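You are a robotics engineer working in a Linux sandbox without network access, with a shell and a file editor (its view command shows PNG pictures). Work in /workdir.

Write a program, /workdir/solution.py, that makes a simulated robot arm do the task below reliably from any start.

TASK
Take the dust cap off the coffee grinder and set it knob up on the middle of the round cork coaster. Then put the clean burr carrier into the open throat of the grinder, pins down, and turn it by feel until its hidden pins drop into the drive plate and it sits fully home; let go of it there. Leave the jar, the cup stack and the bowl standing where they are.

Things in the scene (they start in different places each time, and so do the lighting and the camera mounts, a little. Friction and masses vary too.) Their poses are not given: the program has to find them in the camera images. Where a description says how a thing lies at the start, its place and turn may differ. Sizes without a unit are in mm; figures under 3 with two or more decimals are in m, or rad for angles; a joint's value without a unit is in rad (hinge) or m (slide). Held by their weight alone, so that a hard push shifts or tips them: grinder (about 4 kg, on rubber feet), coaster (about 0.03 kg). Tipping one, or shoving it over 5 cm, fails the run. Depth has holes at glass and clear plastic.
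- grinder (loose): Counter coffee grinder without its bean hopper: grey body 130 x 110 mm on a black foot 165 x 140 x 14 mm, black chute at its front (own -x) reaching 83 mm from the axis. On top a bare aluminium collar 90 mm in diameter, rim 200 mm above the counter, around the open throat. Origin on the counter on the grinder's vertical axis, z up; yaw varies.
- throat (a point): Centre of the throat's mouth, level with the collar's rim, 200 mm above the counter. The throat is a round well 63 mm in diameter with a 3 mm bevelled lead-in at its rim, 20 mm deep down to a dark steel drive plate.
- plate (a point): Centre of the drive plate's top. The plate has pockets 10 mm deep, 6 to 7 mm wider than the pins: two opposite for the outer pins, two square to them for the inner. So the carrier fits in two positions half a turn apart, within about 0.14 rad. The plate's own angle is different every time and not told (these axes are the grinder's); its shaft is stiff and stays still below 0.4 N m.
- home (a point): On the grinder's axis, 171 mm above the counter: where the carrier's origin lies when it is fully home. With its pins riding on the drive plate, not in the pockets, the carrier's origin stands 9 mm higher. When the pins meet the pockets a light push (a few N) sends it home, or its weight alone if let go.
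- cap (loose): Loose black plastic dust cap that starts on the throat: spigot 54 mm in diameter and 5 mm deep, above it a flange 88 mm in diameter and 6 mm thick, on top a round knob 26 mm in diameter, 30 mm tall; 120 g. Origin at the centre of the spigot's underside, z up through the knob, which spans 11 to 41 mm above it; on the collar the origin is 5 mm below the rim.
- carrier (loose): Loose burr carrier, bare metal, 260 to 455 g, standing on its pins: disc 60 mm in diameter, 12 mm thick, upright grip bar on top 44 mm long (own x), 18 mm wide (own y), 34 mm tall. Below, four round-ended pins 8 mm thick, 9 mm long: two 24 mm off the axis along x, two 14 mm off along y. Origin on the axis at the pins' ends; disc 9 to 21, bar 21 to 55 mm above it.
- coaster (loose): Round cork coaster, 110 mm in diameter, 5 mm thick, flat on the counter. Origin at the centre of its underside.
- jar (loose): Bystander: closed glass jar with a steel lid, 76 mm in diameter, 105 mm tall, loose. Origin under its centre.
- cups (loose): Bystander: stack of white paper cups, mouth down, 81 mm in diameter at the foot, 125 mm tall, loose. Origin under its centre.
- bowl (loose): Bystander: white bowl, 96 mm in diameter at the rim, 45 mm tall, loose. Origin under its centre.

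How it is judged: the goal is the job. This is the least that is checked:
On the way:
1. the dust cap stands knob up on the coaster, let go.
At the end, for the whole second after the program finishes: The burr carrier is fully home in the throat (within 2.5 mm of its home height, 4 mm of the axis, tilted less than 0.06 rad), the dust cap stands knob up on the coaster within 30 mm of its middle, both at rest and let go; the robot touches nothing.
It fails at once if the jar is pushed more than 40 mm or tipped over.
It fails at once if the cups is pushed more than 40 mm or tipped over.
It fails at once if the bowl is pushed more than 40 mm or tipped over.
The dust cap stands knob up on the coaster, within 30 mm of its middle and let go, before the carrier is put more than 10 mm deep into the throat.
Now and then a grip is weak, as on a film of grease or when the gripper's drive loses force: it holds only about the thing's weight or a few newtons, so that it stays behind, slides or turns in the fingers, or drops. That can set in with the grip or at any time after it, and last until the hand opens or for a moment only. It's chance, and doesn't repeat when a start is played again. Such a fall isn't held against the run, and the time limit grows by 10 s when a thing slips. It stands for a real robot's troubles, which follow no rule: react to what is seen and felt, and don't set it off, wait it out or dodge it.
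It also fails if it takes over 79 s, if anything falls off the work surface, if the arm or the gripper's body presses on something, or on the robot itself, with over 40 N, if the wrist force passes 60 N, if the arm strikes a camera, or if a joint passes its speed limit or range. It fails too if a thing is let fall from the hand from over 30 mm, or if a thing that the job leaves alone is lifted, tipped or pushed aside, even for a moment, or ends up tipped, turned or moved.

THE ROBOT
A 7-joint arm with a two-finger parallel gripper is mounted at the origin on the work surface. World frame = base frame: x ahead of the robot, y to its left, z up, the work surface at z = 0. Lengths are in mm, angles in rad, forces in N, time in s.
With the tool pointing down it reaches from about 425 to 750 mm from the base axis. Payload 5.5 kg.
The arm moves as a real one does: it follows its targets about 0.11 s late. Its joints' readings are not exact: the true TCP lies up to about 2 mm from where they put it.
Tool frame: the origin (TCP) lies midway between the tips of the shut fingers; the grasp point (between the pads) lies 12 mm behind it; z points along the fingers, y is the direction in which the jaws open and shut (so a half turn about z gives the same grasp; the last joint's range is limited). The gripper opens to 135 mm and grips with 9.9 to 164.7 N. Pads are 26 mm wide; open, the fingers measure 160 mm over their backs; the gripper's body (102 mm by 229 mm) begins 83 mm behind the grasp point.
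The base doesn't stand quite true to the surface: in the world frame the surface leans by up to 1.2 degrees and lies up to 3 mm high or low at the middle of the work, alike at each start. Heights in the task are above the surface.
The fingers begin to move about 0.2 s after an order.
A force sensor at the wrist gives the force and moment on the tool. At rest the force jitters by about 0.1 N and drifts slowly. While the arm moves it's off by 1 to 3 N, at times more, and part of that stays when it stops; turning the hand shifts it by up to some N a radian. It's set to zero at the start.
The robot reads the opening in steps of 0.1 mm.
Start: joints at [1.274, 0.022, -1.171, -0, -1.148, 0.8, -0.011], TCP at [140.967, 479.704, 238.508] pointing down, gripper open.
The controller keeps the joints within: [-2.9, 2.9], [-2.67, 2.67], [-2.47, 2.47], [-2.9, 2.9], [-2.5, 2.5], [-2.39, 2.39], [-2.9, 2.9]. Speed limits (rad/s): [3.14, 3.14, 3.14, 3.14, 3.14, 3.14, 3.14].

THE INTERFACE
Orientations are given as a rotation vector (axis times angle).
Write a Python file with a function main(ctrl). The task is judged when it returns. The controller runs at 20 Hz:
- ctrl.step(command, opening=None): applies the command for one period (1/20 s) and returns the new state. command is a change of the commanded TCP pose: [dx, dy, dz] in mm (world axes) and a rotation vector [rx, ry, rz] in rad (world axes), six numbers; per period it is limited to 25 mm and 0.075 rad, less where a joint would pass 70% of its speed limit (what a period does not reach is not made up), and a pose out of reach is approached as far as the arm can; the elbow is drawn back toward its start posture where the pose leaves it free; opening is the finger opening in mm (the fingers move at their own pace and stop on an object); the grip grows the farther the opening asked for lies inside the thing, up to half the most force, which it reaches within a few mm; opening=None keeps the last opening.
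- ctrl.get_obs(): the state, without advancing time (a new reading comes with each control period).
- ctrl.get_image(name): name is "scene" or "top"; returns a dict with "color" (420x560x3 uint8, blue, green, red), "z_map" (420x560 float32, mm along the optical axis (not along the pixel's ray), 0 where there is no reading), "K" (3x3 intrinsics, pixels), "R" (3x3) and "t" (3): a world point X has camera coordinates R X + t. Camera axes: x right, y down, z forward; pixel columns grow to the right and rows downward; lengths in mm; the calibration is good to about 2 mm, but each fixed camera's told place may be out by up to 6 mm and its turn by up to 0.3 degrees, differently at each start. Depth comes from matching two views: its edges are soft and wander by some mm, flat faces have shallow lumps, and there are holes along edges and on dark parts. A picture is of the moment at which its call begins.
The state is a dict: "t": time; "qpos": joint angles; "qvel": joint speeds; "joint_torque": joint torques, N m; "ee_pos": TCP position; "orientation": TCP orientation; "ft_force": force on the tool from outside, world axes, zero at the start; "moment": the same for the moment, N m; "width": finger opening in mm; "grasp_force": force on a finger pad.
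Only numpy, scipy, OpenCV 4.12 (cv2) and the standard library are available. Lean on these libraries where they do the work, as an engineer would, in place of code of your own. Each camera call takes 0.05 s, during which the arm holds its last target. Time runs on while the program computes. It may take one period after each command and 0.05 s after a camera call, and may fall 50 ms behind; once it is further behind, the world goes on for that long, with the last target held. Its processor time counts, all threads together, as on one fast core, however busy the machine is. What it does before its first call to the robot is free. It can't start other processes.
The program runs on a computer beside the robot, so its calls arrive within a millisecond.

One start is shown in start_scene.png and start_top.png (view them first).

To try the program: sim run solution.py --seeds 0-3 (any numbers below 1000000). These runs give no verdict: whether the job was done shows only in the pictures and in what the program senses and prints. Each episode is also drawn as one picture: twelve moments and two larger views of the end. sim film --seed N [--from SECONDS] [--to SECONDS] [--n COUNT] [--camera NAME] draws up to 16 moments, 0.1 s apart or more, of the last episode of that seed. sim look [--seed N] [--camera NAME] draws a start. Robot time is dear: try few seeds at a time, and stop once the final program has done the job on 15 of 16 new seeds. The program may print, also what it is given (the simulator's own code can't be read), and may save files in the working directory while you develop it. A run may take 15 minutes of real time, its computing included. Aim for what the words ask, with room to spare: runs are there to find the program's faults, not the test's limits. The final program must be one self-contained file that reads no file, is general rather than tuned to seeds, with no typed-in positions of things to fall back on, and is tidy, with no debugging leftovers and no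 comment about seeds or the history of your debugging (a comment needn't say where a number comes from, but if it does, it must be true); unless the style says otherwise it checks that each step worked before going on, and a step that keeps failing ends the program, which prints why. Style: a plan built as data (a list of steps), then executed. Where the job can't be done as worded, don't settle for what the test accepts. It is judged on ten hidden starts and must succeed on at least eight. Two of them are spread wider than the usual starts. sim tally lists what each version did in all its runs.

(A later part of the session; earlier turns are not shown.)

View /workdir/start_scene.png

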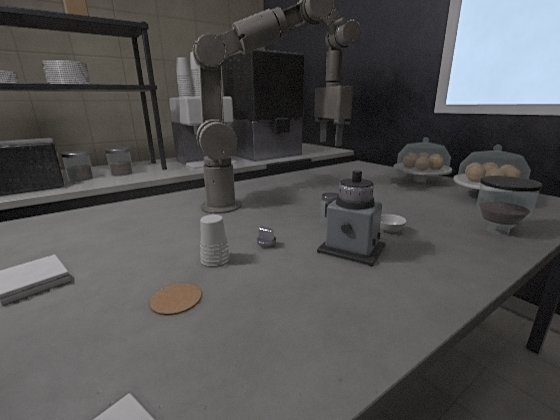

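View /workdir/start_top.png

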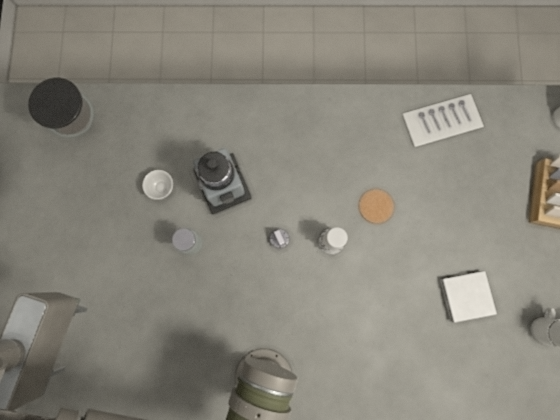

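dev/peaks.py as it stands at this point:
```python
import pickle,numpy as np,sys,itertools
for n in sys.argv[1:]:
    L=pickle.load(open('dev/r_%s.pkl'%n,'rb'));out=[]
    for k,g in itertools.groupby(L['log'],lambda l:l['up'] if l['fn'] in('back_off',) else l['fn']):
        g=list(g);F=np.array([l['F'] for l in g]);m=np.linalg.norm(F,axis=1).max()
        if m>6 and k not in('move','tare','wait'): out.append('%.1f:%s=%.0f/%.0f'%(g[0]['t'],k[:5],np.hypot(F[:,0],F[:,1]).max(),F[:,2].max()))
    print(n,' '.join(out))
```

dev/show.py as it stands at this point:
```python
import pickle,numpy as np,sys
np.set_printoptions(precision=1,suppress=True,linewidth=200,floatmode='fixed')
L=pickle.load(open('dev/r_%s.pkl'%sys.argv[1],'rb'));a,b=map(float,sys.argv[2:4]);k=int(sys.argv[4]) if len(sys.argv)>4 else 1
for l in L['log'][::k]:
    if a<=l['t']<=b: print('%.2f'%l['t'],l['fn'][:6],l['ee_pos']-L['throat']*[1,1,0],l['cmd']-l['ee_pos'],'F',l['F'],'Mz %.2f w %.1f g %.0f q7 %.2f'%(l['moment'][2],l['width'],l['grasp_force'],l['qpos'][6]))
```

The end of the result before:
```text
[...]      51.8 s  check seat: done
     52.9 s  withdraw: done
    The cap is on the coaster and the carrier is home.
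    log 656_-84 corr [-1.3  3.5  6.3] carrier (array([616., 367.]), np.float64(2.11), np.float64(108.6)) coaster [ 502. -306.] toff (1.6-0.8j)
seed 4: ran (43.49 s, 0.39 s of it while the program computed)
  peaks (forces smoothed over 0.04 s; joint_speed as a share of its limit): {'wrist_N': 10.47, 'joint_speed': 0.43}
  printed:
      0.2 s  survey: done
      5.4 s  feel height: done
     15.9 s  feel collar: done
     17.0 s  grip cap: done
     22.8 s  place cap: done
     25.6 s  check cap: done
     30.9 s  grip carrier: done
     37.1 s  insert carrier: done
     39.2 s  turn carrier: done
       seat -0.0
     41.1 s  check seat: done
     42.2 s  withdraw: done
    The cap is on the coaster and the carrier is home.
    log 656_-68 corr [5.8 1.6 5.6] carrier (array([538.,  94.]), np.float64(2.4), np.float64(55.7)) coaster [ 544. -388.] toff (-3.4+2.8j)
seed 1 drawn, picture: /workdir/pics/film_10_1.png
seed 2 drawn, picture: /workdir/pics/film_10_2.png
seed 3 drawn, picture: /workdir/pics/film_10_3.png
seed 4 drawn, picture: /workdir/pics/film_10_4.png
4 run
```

```bash
cd /workdir; python3 dev/peaks.py 632_-44 640_-4 656_-84 656_-68; python3 dev/show.py 632_-44 26.5 50 3; echo;  python3 dev/show.py 656_-84 35.5 50 3
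```

```bash
cd /workdir; python3 dev/show.py 640_-4 28.9 39.4 2
```

```text
632_-44 4.3:touch=2/8 19.4:yield=3/9 20.5:set_f=3/9 33.2:touch=8/3 37.7:yield=5/5 39.4:touch=2/6 43.6:yield=8/15 50.0:feel_=3/15 51.1:touch=3/14
640_-4 4.5:touch=2/10 20.4:yield=4/15 21.6:set_f=3/13 27.1:touch=2/8 39.9:touch=2/16
656_-84 4.9:touch=2/12 21.5:yield=2/9 22.7:set_f=2/9 29.1:touch=3/12 38.7:touch=7/11 40.8:touch=4/7 43.2:yield=6/21 49.9:feel_=1/8 50.8:touch=3/15
656_-68 4.5:touch=2/8 21.3:yield=4/9 22.4:set_f=3/8 28.2:touch=2/10 30.4:set_f=6/2 35.0:yield=3/11 39.2:feel_=1/10 40.3:touch=2/8
26.59 touch [-118.6  253.5   73.7] [-0.1  0.1 -4.9] F [-0.4  0.8 -0.3] Mz 0.01 w 37.9 g 0 q7 0.12
26.74 touch [-118.5  253.6   67.0] [-0.2  0.1 -4.8] F [-0.3 -0.2  0.4] Mz 0.02 w 37.9 g 0 q7 0.12
26.89 touch [-118.4  253.6   60.2] [-0.2  0.1 -4.9] F [-0.4  0.5  0.3] Mz 0.00 w 37.9 g 0 q7 0.12
27.04 touch [-118.3  253.6   53.5] [-0.3  0.2 -4.9] F [-0.1  0.6  0.8] Mz 0.03 w 37.9 g 0 q7 0.12
27.19 touch [-118.3  253.7   46.7] [-0.3  0.2 -4.9] F [-0.1  0.3  0.0] Mz 0.03 w 37.9 g 0 q7 0.12
27.34 set_fi [-118.4  253.6   42.4] [-0.2  0.3 -0.6] F [ 0.0  0.4 -0.2] Mz 0.01 w 37.9 g 0 q7 0.12
27.49 set_fi [-118.3  253.7   42.3] [-0.3  0.2 -0.5] F [-0.3  0.4 -0.1] Mz 0.02 w 25.5 g 0 q7 0.12
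27.64 wait [-118.2  253.7   42.4] [-0.3  0.1 -0.5] F [-0.4  0.6 -0.0] Mz 0.01 w 17.5 g 82 q7 0.12
27.79 move [-118.2  253.7   42.4] [-0.4  0.1  2.0] F [-0.3  0.6  0.2] Mz 0.02 w 17.5 g 82 q7 0.12
27.94 move [-117.3  254.1   44.8] [-1.4 -0.5 22.5] F [ 1.1  0.8 -6.0] Mz 0.02 w 17.5 g 82 q7 0.12
28.09 move [-119.1  253.4   73.8] [ 0.1 -0.1 30.5] F [ 0.4  0.6 -3.4] Mz 0.01 w 17.5 g 82 q7 0.12
28.24 move [-117.9  253.9  111.7] [-1.3 -0.9 30.1] F [ 0.5  0.4 -2.8] Mz 0.01 w 17.5 g 82 q7 0.12
28.39 move [-117.9  253.9  149.3] [-1.5 -1.3 30.0] F [ 0.4 -0.6 -3.4] Mz 0.02 w 17.5 g 82 q7 0.12
28.54 move [-117.7  253.9  188.0] [-1.9 -1.7 28.8] F [ 0.8 -1.1 -3.1] Mz 0.01 w 17.5 g 82 q7 0.12
28.69 move [-117.2  254.0  229.3] [-2.6 -2.1 22.5] F [-0.1  0.2 -2.5] Mz 0.00 w 17.5 g 82 q7 0.12
28.84 move [-117.7  253.8  259.0] [-2.3 -2.0  7.3] F [-0.1  0.5 -0.9] Mz 0.01 w 17.5 g 82 q7 0.12
28.99 move [-119.0  254.2  267.0] [ 0.6 -4.3 -0.2] F [-0.0  0.5 -2.9] Mz 0.00 w 17.5 g 82 q7 0.12
29.14 move [-116.2  247.9  266.6] [ 11.6 -15.4   0.0] F [-0.8  2.2 -3.3] Mz 0.00 w 17.5 g 82 q7 0.06
29.29 move [-100.4  225.2  266.0] [ 16.8 -22.3   0.4] F [-1.1  0.3 -3.6] Mz -0.01 w 17.5 g 82 q7 -0.15
29.44 move [-79.6 194.9 265.7] [ 15.5 -24.0   0.5] F [-0.1  1.1 -3.6] Mz 0.00 w 17.5 g 82 q7 -0.41
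29.59 move [-60.6 162.4 265.5] [ 14.1 -25.3   0.5] F [ 1.5  0.5 -3.8] Mz -0.02 w 17.5 g 82 q7 -0.68
29.74 move [-43.4 128.2 265.2] [ 12.5 -26.6   0.5] F [-0.1  1.1 -3.0] Mz -0.01 w 17.5 g 82 q7 -0.95
29.89 move [-28.4  92.3 265.0] [ 10.9 -27.9   0.5] F [ 1.4  0.9 -3.2] Mz -0.00 w 17.5 g 82 q7 -1.21
30.04 move [-15.5  54.9 264.8] [  9.0 -28.6   0.5] F [ 0.9  0.7 -3.0] Mz 0.01 w 17.5 g 82 q7 -1.48
30.19 move [ -5.9  19.8 264.5] [  5.0 -17.7   0.7] F [-0.3 -1.4 -4.0] Mz 0.04 w 17.5 g 82 q7 -1.72
30.34 wait [ -2.5   3.8 264.2] [ 2.1 -4.4  0.9] F [ 0.5 -1.1 -3.5] Mz 0.02 w 17.5 g 82 q7 -1.82
30.49 wait [ -1.5   1.8 264.9] [ 1.1 -2.3  0.2] F [ 0.7  0.8 -3.6] Mz 0.03 w 17.5 g 82 q7 -1.83
30.64 tare [ -0.8   0.9 265.4] [ 0.4 -1.4 -0.2] F [ 0.1  0.6 -3.2] Mz 0.02 w 17.5 g 82 q7 -1.83
30.79 touch [ -0.4   0.1 265.6] [ 0.0 -0.7 -2.2] F [-0.2 -0.2  0.2] Mz 0.03 w 17.5 g 82 q7 -1.83
30.94 touch [ -1.3  -0.1 263.8] [ 1.0 -0.4 -5.7] F [ 0.3 -0.5  0.2] Mz 0.02 w 17.5 g 82 q7 -1.83
31.09 touch [ -0.5  -0.2 255.1] [ 0.2 -0.3 -2.2] F [ 0.6 -0.1 -1.1] Mz 0.02 w 17.5 g 82 q7 -1.83
31.24 touch [  0.6  -0.3 250.0] [-0.8 -0.1 -2.4] F [-0.3 -0.4  0.3] Mz 0.03 w 17.5 g 82 q7 -1.83
31.39 touch [  1.2  -0.3 246.0] [-1.4 -0.0 -3.6] F [-0.0 -0.4  0.6] Mz 0.03 w 17.5 g 82 q7 -1.83
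31.54 touch [  0.3  -0.2 241.0] [-0.5 -0.1 -3.8] F [-0.0 -0.4 -0.1] Mz 0.03 w 17.5 g 82 q7 -1.83
31.69 yield_ [  0.1  -0.2 237.0] [-0.3 -0.1 -1.7] F [-0.6 -0.3 -0.5] Mz 0.02 w 17.5 g 82 q7 -1.83
31.84 yield_ [  0.0  -0.2 235.3] [-0.2 -0.1 -1.7] F [-0.4 -0.4  0.3] Mz 0.02 w 17.5 g 82 q7 -1.83
31.99 yield_ [  0.0  -0.2 233.5] [-0.2 -0.1 -1.8] F [-0.4 -0.2  0.0] Mz 0.02 w 17.5 g 82 q7 -1.83
32.14 yield_ [ -0.0  -0.2 231.7] [-0.1 -0.1 -1.7] F [-0.2 -0.4 -0.3] Mz 0.02 w 17.5 g 82 q7 -1.83
32.29 yield_ [ -0.0  -0.1 229.9] [-0.1 -0.1 -1.7] F [-0.2 -0.6  0.3] Mz 0.00 w 17.5 g 82 q7 -1.83
32.44 yield_ [ -0.0  -0.1 228.1] [-0.1 -0.1 -1.7] F [-0.3 -0.1  0.2] Mz 0.03 w 17.5 g 82 q7 -1.83
32.59 yield_ [  0.1  -0.2 227.1] [-0.4 -0.2 -0.7] F [-1.3 -3.6  3.7] Mz 0.03 w 17.5 g 82 q7 -1.83
32.74 yield_ [  0.1  -0.2 227.2] [-0.4 -0.7 -0.8] F [-0.3 -3.7  3.5] Mz -0.01 w 17.5 g 82 q7 -1.84
32.89 yield_ [  0.0  -0.2 227.2] [-0.4 -1.1 -0.8] F [ 0.2 -3.6  3.8] Mz -0.03 w 17.5 g 82 q7 -1.84
33.04 back_o [ -0.0  -0.4 227.2] [-0.3 -1.2  3.6] F [-0.5 -2.3  2.6] Mz 0.01 w 17.5 g 82 q7 -1.84
33.19 back_o [  0.8  -0.7 229.7] [-1.1 -0.8 -1.1] F [ 0.0 -0.4  1.9] Mz 0.02 w 17.5 g 82 q7 -1.84
33.34 touch [  0.5  -0.8 229.9] [-1.0  0.4 -1.2] F [-0.2 -0.4  1.2] Mz 0.02 w 17.5 g 82 q7 -1.84
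33.49 touch [  0.5  -0.8 229.8] [-1.2  1.6 -1.2] F [-0.3 -0.4 -0.1] Mz 0.02 w 17.5 g 82 q7 -1.84
33.64 touch [ -0.2  -0.7 229.7] [-0.8  2.8 -1.0] F [-0.5 -0.6  0.6] Mz 0.02 w 17.5 g 82 q7 -1.83
33.79 touch [ -0.3   0.7 229.6] [-0.9  2.5 -1.0] F [-0.1 -0.5  0.1] Mz 0.02 w 17.5 g 82 q7 -1.83
33.94 back_o [ -0.5   2.3 229.8] [ 0.1 -3.3 -1.1] F [ 0.7 -6.5  1.5] Mz 0.01 w 17.5 g 82 q7 -1.83
34.09 back_o [ -0.7   1.7 229.8] [ 0.5 -4.4 -1.1] F [ 0.1 -1.5 -0.1] Mz 0.01 w 17.5 g 82 q7 -1.83
34.24 touch [ -0.7   1.3 229.8] [ 0.1 -1.6 -1.1] F [-0.2 -1.0  0.2] Mz 0.02 w 17.5 g 82 q7 -1.83
34.39 touch [ -0.7   1.2 229.7] [ 0.3 -2.7 -1.1] F [-0.1 -0.2 -0.0] Mz 0.01 w 17.5 g 82 q7 -1.83
34.54 touch [ -1.4  -0.3 229.7] [ 1.2 -2.3 -1.1] F [ 0.1 -0.1  0.3] Mz 0.02 w 17.5 g 82 q7 -1.84
34.69 touch [ -2.0  -2.1 229.7] [ 2.1 -1.8 -1.0] F [ 0.0 -0.6  1.5] Mz 0.01 w 17.5 g 82 q7 -1.84
34.84 touch [ -1.0  -3.6 228.9] [ 1.3 -1.4 -0.3] F [ 0.1 -0.7 -0.0] Mz 0.03 w 17.5 g 82 q7 -1.84
34.99 touch [ -0.1  -4.9 229.2] [ 0.6 -1.4 -0.5] F [-0.3  2.3  2.5] Mz 0.01 w 17.5 g 82 q7 -1.84
35.14 back_o [  0.0  -4.7 229.3] [-0.5  4.1 -0.6] F [0.1 0.2 1.0] Mz 0.03 w 17.5 g 82 q7 -1.84
35.29 move [  0.1  -3.6 229.3] [-0.2  0.7 -0.4] F [-0.4 -0.7 -0.1] Mz 0.01 w 17.5 g 82 q7 -1.84
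35.44 touch [  0.2  -3.2 229.3] [-0.8  1.7  0.1] F [-0.1 -0.4  0.5] Mz 0.01 w 17.5 g 82 q7 -1.84
35.59 touch [  0.3  -2.2 229.3] [-2.1  0.5  0.1] F [-0.3 -0.4  0.8] Mz 0.03 w 17.5 g 82 q7 -1.84
35.74 touch [ -2.4  -1.7 229.3] [-0.6 -0.2  0.1] F [-0.4 -0.4  0.0] Mz 0.02 w 17.5 g 82 q7 -1.84
35.89 touch [ -3.5  -1.6 229.7] [-0.7 -0.5 -0.3] F [-0.1 -0.3  0.7] Mz 0.03 w 17.5 g 82 q7 -1.84
36.04 touch [ -4.1  -1.5 230.1] [-1.3 -0.8 -0.7] F [ 1.5 -0.4  2.0] Mz 0.01 w 17.5 g 82 q7 -1.84
36.19 back_o [ -4.3  -1.5 230.4] [ 3.7 -0.0 -1.0] F [-1.0 -0.2  1.5] Mz 0.01 w 17.5 g 82 q7 -1.84
36.34 touch [ -2.1  -1.2 230.4] [-0.2 -0.5 -1.0] F [ 0.1 -0.4  1.3] Mz 0.03 w 17.5 g 82 q7 -1.84
36.49 touch [ -2.8  -1.1 230.3] [ 1.6 -0.4 -0.9] F [-0.8 -0.5  0.1] Mz 0.02 w 17.5 g 82 q7 -1.84
36.64 touch [ -0.9  -1.3 230.1] [ 1.0 -0.0 -0.7] F [-0.1 -0.6 -0.1] Mz 0.02 w 17.5 g 82 q7 -1.84
36.79 touch [  0.4  -1.1 229.9] [ 0.8 -0.0 -0.5] F [-0.2 -0.7 -0.3] Mz 0.01 w 17.5 g 82 q7 -1.84
36.94 touch [  1.8  -0.7 229.9] [ 0.7 -0.3 -0.5] F [-0.4 -0.5  0.3] Mz 0.02 w 17.5 g 82 q7 -1.84
37.09 touch [  3.0  -0.4 229.9] [ 0.6 -0.3 -0.5] F [-0.2 -0.9  0.4] Mz 0.03 w 17.5 g 82 q7 -1.83
37.24 touch [  3.7  -0.3 229.9] [ 1.1 -0.3 -0.5] F [-2.5 -1.6  2.0] Mz 0.03 w 17.5 g 82 q7 -1.83
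37.39 back_o [  3.0  -0.1 229.6] [-3.4 -1.3 -0.2] F [0.4 0.2 0.2] Mz 0.02 w 17.5 g 82 q7 -1.83
37.54 move [  1.6  -0.0 229.3] [-0.6 -0.9  0.4] F [-0.2 -0.4 -0.2] Mz 0.02 w 17.5 g 82 q7 -1.83
37.69 yield_ [  1.1   0.0 230.0] [-1.4 -0.9 -0.5] F [-0.2 -0.4  0.1] Mz 0.02 w 17.5 g 82 q7 -1.83
37.84 yield_ [  0.2   0.1 229.3] [-0.5 -1.0 -1.6] F [-0.1 -0.4  0.3] Mz 0.04 w 17.5 g 82 q7 -1.83
37.99 yield_ [  0.1   0.1 227.6] [-0.4 -0.9 -1.7] F [-0.4 -2.8  3.2] Mz 0.02 w 17.5 g 82 q7 -1.83
38.14 yield_ [  0.1   0.1 227.5] [-0.5 -1.4 -0.8] F [-0.5 -4.1  3.9] Mz 0.02 w 17.5 g 82 q7 -1.83
38.29 yield_ [  0.1   0.1 227.5] [-0.5 -2.0 -0.9] F [ 0.5 -4.0  3.5] Mz -0.01 w 17.5 g 82 q7 -1.83
38.44 back_o [ -0.2  -0.5 227.4] [-0.2 -1.7  3.0] F [-0.1 -0.4  0.1] Mz 0.02 w 17.5 g 82 q7 -1.84
38.59 back_o [  0.6  -1.2 228.7] [-1.0 -1.0  3.5] F [ 1.0 -0.3 -0.6] Mz 0.01 w 17.5 g 82 q7 -1.84
38.74 set_fi [  0.2  -1.6 230.2] [-0.6 -0.6 -1.2] F [ 0.2 -0.4  0.2] Mz 0.03 w 17.5 g 82 q7 -1.84
38.89 set_fi [  0.2  -1.8 230.2] [-0.6 -0.4 -1.3] F [ 0.2 -0.4  4.0] Mz 0.03 w 21.1 g 0 q7 -1.84
39.04 move [  0.2  -1.8 230.2] [-0.5  0.1 -1.0] F [ 0.5 -0.2  3.8] Mz 0.02 w 23.8 g 0 q7 -1.84
39.19 tare [ -0.8  -1.7 230.2] [ 0.7  1.5 -0.2] F [-0.6 -0.0  3.3] Mz 0.03 w 24.0 g 0 q7 -1.84
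39.34 tare [ -0.8  -1.7 231.1] [ 0.6  1.5 -1.1] F [ 0.0 -0.2  3.6] Mz 0.03 w 24.0 g 0 q7 -1.84
39.49 touch [ -0.7  -1.7 231.3] [ 0.5  1.5 -2.5] F [-0.1 -0.3 -0.1] Mz 0.03 w 24.0 g 0 q7 -1.84
39.64 touch [ -0.7  -1.2 231.3] [ 0.5  1.0 -3.7] F [ 0.2 -0.3  0.2] Mz 0.02 w 24.0 g 0 q7 -1.84
39.79 touch [ -0.7  -0.3 231.1] [ 0.5  0.1 -4.8] F [0.3 0.0 0.7] Mz 0.03 w 24.0 g 0 q7 -1.83
39.94 touch [ -0.7   0.1 228.4] [ 0.6 -0.3 -3.2] F [ 0.1 -0.7  0.1] Mz 0.02 w 24.0 g 0 q7 -1.83
40.09 touch [ -0.3   0.2 225.9] [ 0.2 -0.4 -1.9] F [-0.1 -0.6 -0.2] Mz 0.03 w 24.0 g 0 q7 -1.83
40.24 touch [ -0.0   0.3 224.0] [-0.1 -0.4 -1.2] F [0.1 0.0 0.3] Mz 0.03 w 24.0 g 0 q7 -1.83
40.39 touch [  0.2   0.2 222.3] [-0.3 -0.4 -0.7] F [-0.1  0.0  0.4] Mz 0.02 w 24.0 g 0 q7 -1.83
40.54 touch [  0.4   0.2 220.8] [-0.5 -0.4 -0.4] F [ 0.0  0.1 -0.1] Mz 0.03 w 24.0 g 0 q7 -1.83
40.69 touch [  0.5   0.2 219.3] [-0.6 -0.4 -0.1] F [ 0.0 -0.2  0.2] Mz 0.03 w 24.0 g 0 q7 -1.83
40.84 touch [  0.7   0.2 217.8] [-0.8 -0.4  0.2] F [0.2 0.2 0.1] Mz 0.03 w 24.0 g 0 q7 -1.83
40.99 touch [  0.3   0.3 216.3] [-0.4 -0.4  0.5] F [ 0.4 -0.2  0.3] Mz 0.03 w 24.0 g 0 q7 -1.83
41.14 touch [  0.0   0.3 215.4] [-0.1 -0.4  0.2] F [ 0.2 -0.1  0.4] Mz 0.02 w 24.0 g 0 q7 -1.83
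41.29 touch [  0.1   0.3 215.2] [-0.2 -0.4 -0.8] F [ 0.5 -0.1  0.4] Mz 0.04 w 24.0 g 0 q7 -1.83
41.44 touch [  0.1   0.3 214.3] [-0.2 -0.4 -1.2] F [ 0.0 -0.3  0.7] Mz 0.02 w 24.0 g 0 q7 -1.83
41.59 touch [  0.1   0.3 213.2] [-0.2 -0.4 -1.3] F [-0.0 -0.2  0.3] Mz 0.02 w 24.0 g 0 q7 -1.83
41.74 touch [  0.1   0.3 212.1] [-0.1 -0.4 -1.3] F [-0.1 -0.5  0.5] Mz 0.03 w 24.0 g 0 q7 -1.83
41.89 touch [  0.1   0.3 210.9] [-0.1 -0.4 -1.3] F [-0.2 -0.5  0.5] Mz 0.03 w 24.0 g 0 q7 -1.83
42.04 touch [  0.1   0.3 209.7] [-0.1 -0.4 -1.3] F [-0.0  0.2  0.4] Mz 0.02 w 24.0 g 0 q7 -1.83
42.19 touch [  0.1   0.3 208.5] [-0.1 -0.4 -1.3] F [ 0.1 -0.5  0.5] Mz 0.03 w 24.0 g 0 q7 -1.83
42.34 touch [  0.1   0.3 207.3] [-0.1 -0.4 -1.3] F [ 0.2 -0.3  0.5] Mz 0.03 w 24.0 g 0 q7 -1.83
42.49 touch [  0.1   0.3 206.1] [-0.1 -0.4 -1.3] F [ 0.1 -0.2 -0.0] Mz 0.02 w 24.0 g 0 q7 -1.83
42.64 touch [  0.1   0.4 204.9] [-0.1 -0.4 -1.3] F [-0.4 -0.3  0.5] Mz 0.03 w 24.0 g 0 q7 -1.83
42.79 touch [  0.1   0.7 203.8] [-0.1 -0.7 -1.4] F [-0.4 -1.2  3.1] Mz 0.03 w 24.0 g 2 q7 -1.83
42.94 back_o [  0.2   0.8 203.6] [-0.3 -0.8  3.6] F [-1.4 -1.0  6.2] Mz 0.02 w 24.0 g 3 q7 -1.83
43.09 back_o [  1.6   0.6 205.5] [-1.6 -0.7 -0.4] F [ 0.2 -0.4  1.0] Mz 0.03 w 24.0 g 0 q7 -1.83
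43.24 set_fi [  1.7   0.6 205.7] [-1.7 -0.6 -0.5] F [-0.3 -0.3  0.3] Mz 0.02 w 24.0 g 0 q7 -1.83
43.39 set_fi [  0.4   0.8 205.6] [-0.5 -0.8 -0.5] F [ 0.2 -0.6  1.2] Mz 0.02 w 17.7 g 81 q7 -1.83
43.54 wait [  0.2   0.8 205.6] [-0.2 -0.8 -0.5] F [ 0.4 -0.2  0.3] Mz 0.04 w 17.7 g 81 q7 -1.83
43.69 yield_ [ -0.0   0.8 205.9] [ 0.0 -0.8 -1.6] F [ 0.3 -0.4 -3.3] Mz 0.03 w 17.7 g 81 q7 -1.83
43.84 yield_ [ -0.4   0.8 205.8] [ 0.4 -0.8 -2.9] F [ 1.1 -0.4 -2.5] Mz 0.03 w 17.7 g 81 q7 -1.83
43.99 yield_ [ -0.4   0.8 205.8] [ 0.4 -0.8 -4.3] F [ 1.2 -0.7 -2.1] Mz 0.03 w 17.7 g 81 q7 -1.83
44.14 yield_ [ -0.3   0.8 205.2] [ 0.3 -0.9 -0.2] F [-2.1 -0.8 11.8] Mz 0.05 w 17.7 g 81 q7 -1.83
44.29 yield_ [ -0.1   0.8 205.3] [ 0.1 -0.9  0.3] F [0.2 0.1 7.7] Mz 0.10 w 17.7 g 81 q7 -1.82
44.44 yield_ [ -0.1   0.8 205.4] [ 0.0 -0.9 -0.1] F [ 0.2 -0.2  8.2] Mz 0.06 w 17.7 g 81 q7 -1.76
44.59 yield_ [ -0.1   0.8 205.4] [ 0.0 -1.0 -0.2] F [-0.7  1.2  8.5] Mz 0.09 w 17.7 g 81 q7 -1.66
44.74 yield_ [ -0.0   0.8 205.4] [-0.1 -0.9  0.1] F [ 0.5  0.4 11.4] Mz 0.08 w 17.7 g 81 q7 -1.57
44.89 yield_ [ -0.0   0.8 205.4] [-0.1 -0.9  0.6] F [ 0.7 -0.6 13.6] Mz 0.08 w 17.7 g 81 q7 -1.47
45.04 yield_ [  0.0   0.8 205.5] [-0.1 -0.9  0.3] F [0.7 1.0 9.9] Mz 0.04 w 17.7 g 81 q7 -1.37
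45.19 yield_ [  0.0   0.8 205.5] [-0.1 -0.9  0.2] F [ 0.4  1.4 10.1] Mz 0.06 w 17.7 g 81 q7 -1.27
45.34 yield_ [  0.1   0.8 205.5] [-0.1 -0.8  0.2] F [ 1.3 -0.4 10.6] Mz 0.05 w 17.7 g 81 q7 -1.18
45.49 yield_ [  0.1   0.8 205.5] [-0.1 -0.8  0.3] F [ 0.9 -0.9 10.5] Mz 0.05 w 17.7 g 81 q7 -1.08
45.64 yield_ [  0.1   0.8 205.5] [ 0.0 -0.8  0.2] F [ 1.5 -0.1 10.1] Mz 0.04 w 17.7 g 81 q7 -0.98
45.79 yield_ [  0.1   0.8 205.5] [ 0.1 -0.8  0.2] F [ 1.3 -0.0 10.3] Mz 0.05 w 17.7 g 81 q7 -0.88
45.94 yield_ [  0.1   0.8 205.5] [ 0.1 -0.9  0.2] F [ 1.6 -1.6 11.0] Mz 0.05 w 17.7 g 81 q7 -0.79
46.09 yield_ [  0.1   0.7 205.5] [ 0.3 -1.1  0.2] F [ 1.1 -1.2 10.4] Mz 0.04 w 17.7 g 81 q7 -0.69
46.24 yield_ [  0.1   0.8 205.5] [ 0.4 -1.3  0.1] F [ 1.3 -0.7 10.7] Mz 0.05 w 17.7 g 81 q7 -0.59
46.39 yield_ [  0.1   0.8 205.5] [ 0.5 -1.3  0.2] F [ 1.0 -0.5 10.0] Mz 0.05 w 17.7 g 81 q7 -0.49
46.54 yield_ [  0.1   0.7 205.5] [ 0.6 -1.4  0.3] F [ 1.6 -3.2 10.7] Mz 0.08 w 17.7 g 81 q7 -0.40
46.69 yield_ [  0.1   0.7 205.7] [ 0.7 -1.9 -0.5] F [ 1.5 -3.4  5.9] Mz 0.05 w 17.7 g 81 q7 -0.30
46.84 yield_ [  0.1   0.7 205.7] [ 0.9 -2.5 -0.5] F [ 1.4 -2.2  6.1] Mz 0.05 w 17.7 g 81 q7 -0.20
46.99 yield_ [  0.1   0.7 205.7] [ 1.0 -2.7 -0.4] F [ 0.8 -2.2  6.8] Mz 0.07 w 17.7 g 81 q7 -0.11
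47.14 yield_ [  0.1   0.6 205.7] [ 1.1 -3.1 -0.5] F [ 0.8 -2.2  5.3] Mz 0.09 w 17.7 g 81 q7 -0.01
47.29 yield_ [  0.1   0.4 205.6] [ 1.2 -3.1 -0.5] F [ 0.7 -1.8  5.8] Mz 0.08 w 17.7 g 81 q7 0.09
47.44 yield_ [  0.1   0.4 205.6] [ 1.2 -3.5 -0.5] F [ 1.1 -0.8  6.0] Mz 0.10 w 17.7 g 81 q7 0.19
47.59 yield_ [  0.1   0.4 205.6] [ 1.2 -3.7 -0.6] F [ 0.9 -0.6  4.5] Mz 0.09 w 17.7 g 81 q7 0.28
47.74 yield_ [  0.0   0.4 205.6] [ 1.1 -3.9 -1.0] F [-0.2 -1.1  1.7] Mz 0.10 w 17.7 g 81 q7 0.38
47.89 yield_ [  0.0   0.4 205.6] [ 1.0 -4.2 -1.2] F [ 0.1 -1.7  1.5] Mz 0.10 w 17.7 g 81 q7 0.48
48.04 yield_ [  0.0   0.2 205.6] [ 1.0 -4.3 -1.1] F [0.1 0.5 4.6] Mz 0.13 w 17.7 g 81 q7 0.52
48.19 yield_ [  0.2  -0.5 205.5] [ 0.6 -3.8 -0.8] F [1.5 0.6 2.2] Mz 0.11 w 17.7 g 81 q7 0.59
48.34 yield_ [  0.2  -0.9 205.4] [ 0.5 -3.6 -1.9] F [ 0.1 -0.5 -2.9] Mz 0.10 w 17.7 g 81 q7 0.68
48.49 yield_ [  0.1  -1.5 205.4] [ 0.6 -3.0 -3.2] F [ 0.2  2.6 -3.4] Mz 0.14 w 17.7 g 81 q7 0.71
48.64 yield_ [  0.3  -1.8 205.0] [ 0.5 -2.1 -4.1] F [-1.1  6.1 -2.5] Mz 0.13 w 17.7 g 81 q7 0.71
48.79 yield_ [  0.3  -1.8 203.5] [ 0.2 -1.1 -0.7] F [-1.7  6.6  2.8] Mz 0.01 w 17.7 g 81 q7 0.72
48.94 yield_ [  0.3  -1.8 203.6] [-0.1 -0.1 -1.5] F [-1.2  6.8 -0.2] Mz 0.13 w 17.7 g 81 q7 0.73
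49.09 yield_ [  0.2  -1.8 203.4] [-0.1  1.0 -2.7] F [ 0.1  7.1 -1.2] Mz 0.14 w 17.7 g 81 q7 0.76
49.24 yield_ [  0.2  -1.8 201.7] [-0.1  2.1 -2.4] F [-0.2  6.1 -3.1] Mz 0.04 w 17.7 g 81 q7 0.77
49.39 yield_ [  0.4  -1.7 199.8] [-0.3  2.6 -1.6] F [-1.0  1.6 -1.8] Mz -0.11 w 17.7 g 81 q7 0.77
49.54 yield_ [  0.3  -1.2 197.5] [-0.2  2.3 -0.3] F [ 0.0 -1.6 -1.2] Mz -0.21 w 17.7 g 81 q7 0.77
49.69 yield_ [  0.3  -1.1 197.2] [-0.4  1.9  0.9] F [-1.9 -2.6 14.4] Mz -0.26 w 17.7 g 81 q7 0.77
49.84 yield_ [  0.3  -1.1 197.2] [-0.7  1.6  0.8] F [-1.8 -2.6 14.6] Mz -0.26 w 17.7 g 81 q7 0.77
49.99 yield_ [  0.3  -1.1 197.2] [-0.8  1.3  0.8] F [ 0.2 -2.7 14.9] Mz -0.25 w 17.7 g 81 q7 0.77

35.58 touch [ -0.1   0.5 260.3] [-0.1 -0.6 -3.9] F [-0.0  0.4  0.3] Mz 0.02 w 17.7 g 82 q7 1.81
35.73 touch [ -0.1   0.4 255.0] [-0.1 -0.6 -3.9] F [ 0.7 -0.2  0.7] Mz 0.01 w 17.7 g 82 q7 1.81
35.88 touch [ -0.1  -0.1 249.8] [-0.1 -0.1 -3.9] F [ 0.1 -0.0  0.3] Mz 0.00 w 17.7 g 82 q7 1.81
36.02 touch [ -0.1  -0.1 244.5] [-0.1 -0.0 -3.9] F [ 0.2  0.5 -0.1] Mz 0.02 w 17.7 g 82 q7 1.81
36.17 touch [ -0.1  -0.1 239.3] [-0.1 -0.0 -3.9] F [-0.0  0.5  0.3] Mz 0.01 w 17.7 g 82 q7 1.81
36.33 touch [ -0.0  -0.1 234.1] [-0.1  0.0 -3.9] F [-0.0  0.4  0.3] Mz 0.01 w 17.7 g 82 q7 1.81
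36.48 touch [ -0.0  -0.1 228.8] [-0.1  0.0 -3.9] F [0.0 0.0 0.4] Mz 0.01 w 17.7 g 82 q7 1.81
36.62 yield_ [ -0.0  -0.1 223.9] [-0.1  0.0 -2.0] F [-0.3  0.2 -0.0] Mz 0.01 w 17.7 g 82 q7 1.81
36.77 yield_ [ -0.0  -0.1 221.8] [-0.1  0.0 -1.7] F [-0.1 -0.2  0.1] Mz 0.01 w 17.7 g 82 q7 1.81
36.92 yield_ [  0.0  -0.1 220.1] [-0.1  0.0 -1.7] F [-0.2 -0.1  0.3] Mz 0.01 w 17.7 g 82 q7 1.81
37.08 yield_ [  0.0  -0.1 218.3] [-0.1  0.1 -1.7] F [0.3 0.2 0.1] Mz 0.01 w 17.7 g 82 q7 1.81
37.23 yield_ [  0.0  -0.1 216.4] [-0.1  0.1 -1.7] F [0.2 0.3 0.1] Mz -0.00 w 17.7 g 82 q7 1.81
37.38 yield_ [  0.0  -0.1 214.6] [-0.1  0.1 -1.7] F [0.3 0.1 0.7] Mz 0.01 w 17.7 g 82 q7 1.81
37.52 yield_ [  0.0  -0.1 212.8] [-0.1  0.1 -1.7] F [0.7 0.2 0.4] Mz 0.01 w 17.7 g 82 q7 1.81
37.67 yield_ [  0.1  -0.1 211.1] [-0.1  0.1 -1.7] F [0.7 1.3 1.8] Mz -0.01 w 17.7 g 82 q7 1.81
37.83 yield_ [  0.2   0.3 210.6] [-0.2 -0.1 -0.9] F [0.6 1.3 1.6] Mz 0.02 w 17.7 g 82 q7 1.81
37.98 yield_ [  0.2   0.3 210.5] [-0.2 -0.1 -1.0] F [0.4 1.6 2.0] Mz 0.02 w 17.7 g 82 q7 1.81
38.12 yield_ [  0.2   0.3 210.4] [-0.2  0.0 -0.9] F [1.0 1.7 2.6] Mz 0.02 w 17.7 g 82 q7 1.81
38.27 yield_ [  0.2   0.3 210.4] [-0.0  0.2 -0.9] F [1.3 1.7 2.9] Mz 0.02 w 17.7 g 82 q7 1.81
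38.42 yield_ [  0.1   0.4 210.3] [ 0.2  0.2 -0.9] F [1.3 1.1 2.6] Mz 0.02 w 17.7 g 82 q7 1.81
38.58 back_o [  0.9   0.8 212.0] [-0.7 -0.2  2.5] F [ 0.3 -0.0  0.1] Mz 0.01 w 17.7 g 82 q7 1.81
38.73 touch [  2.2   0.8 213.9] [-2.2 -0.9 -2.1] F [ 0.6 -0.0  0.9] Mz 0.01 w 17.7 g 82 q7 1.81
38.88 touch [  1.6   0.9 213.8] [-2.1 -2.1 -2.0] F [ 0.0 -0.0 -0.2] Mz 0.02 w 17.7 g 82 q7 1.81
39.02 touch [  0.3   1.1 213.6] [-1.2 -3.4 -1.8] F [-0.2  0.2  0.4] Mz 0.00 w 17.7 g 82 q7 1.81
39.17 touch [ -0.2   0.3 213.5] [-1.1 -3.8 -1.7] F [0.4 0.1 0.6] Mz 0.00 w 17.7 g 82 q7 1.81
39.33 touch [ -0.9  -1.9 213.4] [-0.9 -2.7 -1.6] F [1.0 2.1 0.5] Mz 0.01 w 17.7 g 82 q7 1.81
39.48 back_o [ -0.8  -1.2 212.0] [ 1.6  3.2 -0.2] F [3.7 6.2 8.5] Mz -0.01 w 17.7 g 82 q7 1.81
39.62 touch [ -0.7  -0.7 211.4] [0.8 0.9 0.4] F [3.8 6.1 8.7] Mz 0.00 w 17.7 g 82 q7 1.81
39.77 touch [ -0.7  -0.7 211.4] [1.2 2.0 0.4] F [3.9 6.0 8.7] Mz 0.00 w 17.7 g 82 q7 1.81
39.92 touch [ -0.5  -0.7 211.4] [1.5 3.1 0.4] F [1.8 5.1 8.8] Mz -0.03 w 17.7 g 82 q7 1.81
40.08 touch [ -0.2   0.4 210.8] [1.6 3.2 1.0] F [0.3 0.5 0.9] Mz -0.01 w 17.7 g 82 q7 1.81
40.23 touch [ -0.0   2.7 210.9] [1.9 2.0 0.9] F [ 0.5 -1.5  1.6] Mz 0.02 w 17.7 g 82 q7 1.82
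40.38 back_o [  0.6   3.8 211.7] [-0.7 -4.1  0.1] F [-0.3 -4.2  4.1] Mz 0.01 w 17.7 g 82 q7 1.82
40.52 back_o [  0.5   2.8 211.6] [-1.2 -4.8  0.2] F [-0.2 -0.2  0.2] Mz 0.00 w 17.7 g 82 q7 1.81
40.67 move [  0.4   2.2 211.6] [-0.4 -1.2  0.6] F [-0.1  0.4  0.3] Mz -0.00 w 17.7 g 82 q7 1.81
40.83 touch [  0.4   2.2 211.6] [ 0.1 -1.7  0.7] F [-0.1  0.2  0.1] Mz 0.01 w 17.7 g 82 q7 1.81
40.98 touch [  0.4   2.2 211.6] [ 1.2 -2.1  0.7] F [-0.1  0.1  0.3] Mz 0.00 w 17.7 g 82 q7 1.81
41.12 touch [  0.5   1.4 211.9] [ 2.2 -1.8  0.5] F [-0.4  0.1 -0.2] Mz 0.00 w 17.7 g 82 q7 1.81
41.27 touch [  2.9   0.4 214.8] [ 1.0 -1.2 -2.4] F [ 0.1 -0.1  0.8] Mz 0.02 w 17.7 g 82 q7 1.81
41.42 touch [  4.1  -0.3 214.1] [ 0.8 -1.0 -1.7] F [ 0.3 -0.3 -0.3] Mz 0.01 w 17.7 g 82 q7 1.81
41.58 back_o [  4.5  -0.5 213.7] [-3.0  0.6 -1.3] F [-3.1  2.2  4.9] Mz -0.01 w 17.7 g 82 q7 1.81
41.73 back_o [  2.2  -0.2 212.3] [ 0.6 -0.3  0.1] F [-1.3 -0.1 -0.5] Mz 0.01 w 17.7 g 82 q7 1.81
41.88 touch [  2.1  -0.7 212.1] [-0.4  0.7  0.2] F [-1.3  1.9  2.8] Mz 0.01 w 17.7 g 82 q7 1.81
42.02 touch [  2.0  -0.7 212.4] [-1.4  1.1 -0.0] F [ 0.2 -0.1  0.3] Mz 0.00 w 17.7 g 82 q7 1.81
42.17 touch [  0.5  -0.5 212.7] [-1.0  1.4 -0.3] F [ 0.0 -0.3  0.1] Mz -0.00 w 17.7 g 82 q7 1.81
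42.33 touch [ -0.8  -0.3 212.9] [-0.8  1.6 -0.5] F [0.1 0.2 0.0] Mz -0.00 w 17.7 g 82 q7 1.81
42.48 touch [ -2.1   0.1 212.9] [-0.7  1.7 -0.5] F [-0.1 -0.0 -0.2] Mz 0.01 w 17.7 g 82 q7 1.81
42.62 touch [ -2.8   1.3 213.0] [-1.0  0.8 -0.7] F [0.8 0.4 0.7] Mz 0.01 w 17.7 g 82 q7 1.81
42.77 back_o [ -3.2   2.1 213.4] [ 2.9 -1.3 -1.0] F [ 1.9 -0.0  3.1] Mz 0.01 w 17.7 g 82 q7 1.81
42.92 back_o [ -1.0   1.8 213.5] [-0.7 -0.5 -1.1] F [ 1.1  0.1 -0.0] Mz 0.02 w 17.7 g 82 q7 1.81
43.08 move [ -1.6   1.9 213.7] [ 1.9 -1.1 -0.4] F [-0.9  0.4 -0.2] Mz 0.01 w 17.7 g 82 q7 1.81
43.23 yield_ [  0.3   1.6 214.1] [ 0.3 -0.9 -1.8] F [0.5 0.0 0.9] Mz 0.00 w 17.7 g 82 q7 1.81
43.38 yield_ [  0.5   1.6 213.1] [ 0.2 -0.9 -2.6] F [-0.2  0.1  0.3] Mz 0.01 w 17.7 g 82 q7 1.81
43.52 yield_ [  0.5   1.6 213.1] [ 0.2 -0.9 -4.4] F [-0.1  0.0  0.6] Mz 0.01 w 17.7 g 82 q7 1.81
43.67 yield_ [  0.0   1.6 210.7] [ 0.6 -0.9 -3.8] F [-0.0 -0.2 -0.2] Mz 0.01 w 17.7 g 82 q7 1.81
43.83 yield_ [  0.7   1.6 207.3] [-0.0 -0.8 -2.2] F [-0.6 -0.1 -0.2] Mz 0.01 w 17.7 g 82 q7 1.81
43.98 yield_ [  1.0   1.5 205.0] [-0.3 -0.8 -0.1] F [-2.5  0.4 16.0] Mz 0.01 w 17.7 g 82 q7 1.81
44.12 yield_ [  1.0   1.5 205.0] [-0.5 -0.7  0.9] F [-2.2  0.5 15.0] Mz 0.01 w 17.7 g 82 q7 1.81
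44.27 yield_ [  1.0   1.5 205.0] [-0.8 -0.7  0.9] F [-2.1  0.6 15.1] Mz 0.00 w 17.7 g 82 q7 1.81
44.42 yield_ [  1.0   1.5 205.0] [-1.0 -0.6  0.9] F [-2.3  0.7 15.1] Mz 0.00 w 17.7 g 82 q7 1.81
44.58 yield_ [  1.1   1.5 205.1] [-1.3 -0.5  0.9] F [-0.6 -0.1 14.5] Mz -0.05 w 17.7 g 82 q7 1.80
44.73 yield_ [  1.1   1.5 205.1] [-1.3 -0.5  0.8] F [-0.5 -1.1 15.6] Mz -0.07 w 17.7 g 82 q7 1.73
44.88 yield_ [  1.0   1.5 205.1] [-1.4 -0.5  1.0] F [-1.3 -1.0 16.5] Mz -0.05 w 17.7 g 82 q7 1.64
45.02 yield_ [  1.1   1.5 205.1] [-1.6 -0.5  1.4] F [-0.9 -0.2 19.5] Mz -0.06 w 17.7 g 82 q7 1.54
45.17 yield_ [  1.1   1.5 205.1] [-1.7 -0.5  1.5] F [-1.4 -0.7 19.9] Mz -0.07 w 17.7 g 82 q7 1.45
45.33 yield_ [  1.0   1.5 205.1] [-2.0 -0.6  1.7] F [-4.8 -0.8 20.9] Mz -0.09 w 17.7 g 82 q7 1.35
45.48 yield_ [  0.8   1.5 205.1] [-2.5 -0.7  1.5] F [-3.8 -0.6 18.6] Mz -0.06 w 17.7 g 82 q7 1.25
45.62 yield_ [  0.7   1.5 205.1] [-3.1 -0.9  1.6] F [-2.8 -0.7 18.7] Mz -0.06 w 17.7 g 82 q7 1.15
45.77 yield_ [  0.5   1.6 205.1] [-3.4 -1.1  1.5] F [-2.3 -1.3 18.9] Mz -0.08 w 17.7 g 82 q7 1.05
45.92 yield_ [  0.2   1.6 205.1] [-3.4 -1.4  1.5] F [-2.7 -1.5 18.8] Mz -0.07 w 17.7 g 82 q7 0.96
46.08 yield_ [ -0.0   1.5 205.1] [-3.6 -1.5  1.5] F [-1.9  0.3 18.5] Mz -0.04 w 17.7 g 82 q7 0.86
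46.23 yield_ [ -0.1   1.0 205.1] [-3.8 -1.2  1.4] F [-0.7 -0.2 18.7] Mz -0.05 w 17.7 g 82 q7 0.76
46.38 yield_ [ -0.2   0.8 205.1] [-3.8 -1.2  1.4] F [-0.3  0.4 18.7] Mz -0.05 w 17.7 g 82 q7 0.66
46.52 yield_ [ -0.6   0.6 205.1] [-3.7 -1.2  1.4] F [-1.3  0.2 18.3] Mz -0.06 w 17.7 g 82 q7 0.56
46.67 yield_ [ -0.7   0.4 205.1] [-3.7 -1.2  1.5] F [-0.5  0.5 18.3] Mz -0.04 w 17.7 g 82 q7 0.47
46.83 yield_ [ -0.8   0.1 205.1] [-3.8 -1.2  1.5] F [-0.2  0.7 18.3] Mz -0.04 w 17.7 g 82 q7 0.37
46.98 yield_ [ -1.0  -0.2 205.1] [-3.8 -1.2  1.4] F [-1.0  1.6 18.5] Mz -0.05 w 17.7 g 82 q7 0.27
47.12 yield_ [ -1.3  -0.4 205.1] [-3.6 -1.3  1.4] F [-0.4  2.1 17.9] Mz -0.05 w 17.7 g 82 q7 0.17
47.27 yield_ [ -1.6  -0.6 205.1] [-3.4 -1.2  1.5] F [ 0.5  2.6 18.2] Mz -0.03 w 17.7 g 82 q7 0.07
47.42 yield_ [ -1.7  -0.8 205.1] [-3.4 -1.2  1.3] F [-0.3  2.6 17.6] Mz -0.05 w 17.7 g 82 q7 -0.02
47.58 yield_ [ -1.5  -1.1 205.1] [-3.6 -1.1  1.2] F [-0.8  2.8 17.3] Mz -0.06 w 17.7 g 82 q7 -0.12
47.73 yield_ [ -1.6  -1.2 205.1] [-3.6 -1.1  1.2] F [-0.4  4.0 16.9] Mz -0.05 w 17.7 g 82 q7 -0.22
47.88 yield_ [ -1.6  -1.2 204.9] [-3.5 -1.0  1.9] F [-0.4  3.5 20.6] Mz -0.04 w 17.7 g 82 q7 -0.32
48.02 yield_ [ -1.7  -1.5 204.9] [-3.4 -0.9  1.5] F [-1.5  2.2 18.9] Mz -0.05 w 17.7 g 82 q7 -0.41
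48.17 yield_ [ -1.7  -1.7 204.9] [-3.3 -0.9  1.5] F [ 0.0  3.4 17.6] Mz -0.08 w 17.7 g 82 q7 -0.51
48.33 yield_ [ -1.8  -1.7 204.8] [-2.9 -0.8  0.5] F [0.5 5.3 8.4] Mz 0.02 w 17.7 g 82 q7 -0.61
48.48 yield_ [ -1.9  -1.7 203.5] [-2.4 -0.5  0.1] F [0.6 4.9 3.0] Mz 0.06 w 17.7 g 82 q7 -0.71
48.62 yield_ [ -1.8  -1.8 201.0] [-2.2 -0.2  0.2] F [0.1 0.8 0.3] Mz -0.00 w 17.7 g 82 q7 -0.80
48.77 yield_ [ -1.8  -1.8 199.4] [-2.2 -0.2  0.9] F [ 0.8 -0.2  0.3] Mz 0.01 w 17.7 g 82 q7 -0.86
48.92 yield_ [ -2.8  -2.1 197.7] [-1.1  0.1  1.4] F [1.9 1.3 0.4] Mz 0.00 w 17.7 g 82 q7 -0.87
49.08 yield_ [ -2.7  -2.3 197.4] [-0.8  0.6  0.7] F [ 3.9  3.4 -0.4] Mz -0.00 w 17.7 g 82 q7 -0.87
49.23 yield_ [ -2.7  -2.3 197.6] [-0.2  1.1 -0.5] F [4.1 3.3 0.4] Mz -0.02 w 17.7 g 82 q7 -0.87
49.38 yield_ [ -3.0  -1.7 197.2] [ 0.4  0.7 -1.2] F [2.7 0.4 0.9] Mz 0.01 w 17.7 g 82 q7 -0.87
49.52 yield_ [ -2.9  -1.6 196.8] [ 0.4  0.6 -0.4] F [-0.9 -0.2  8.3] Mz 0.03 w 17.7 g 82 q7 -0.87
49.67 yield_ [ -2.9  -1.6 196.8] [ 0.4  0.6 -0.1] F [-0.4 -0.3  8.4] Mz 0.04 w 17.7 g 82 q7 -0.87
49.83 yield_ [ -2.8  -1.4 196.7] [ 0.4  0.4 -0.1] F [ 0.4 -1.7  8.1] Mz 0.02 w 17.7 g 82 q7 -0.87
49.98 back_o [ -2.7  -0.9 196.9] [ 0.2 -0.1  3.5] F [-0.3 -0.3 -0.4] Mz 0.01 w 17.7 g 82 q7 -0.87
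```

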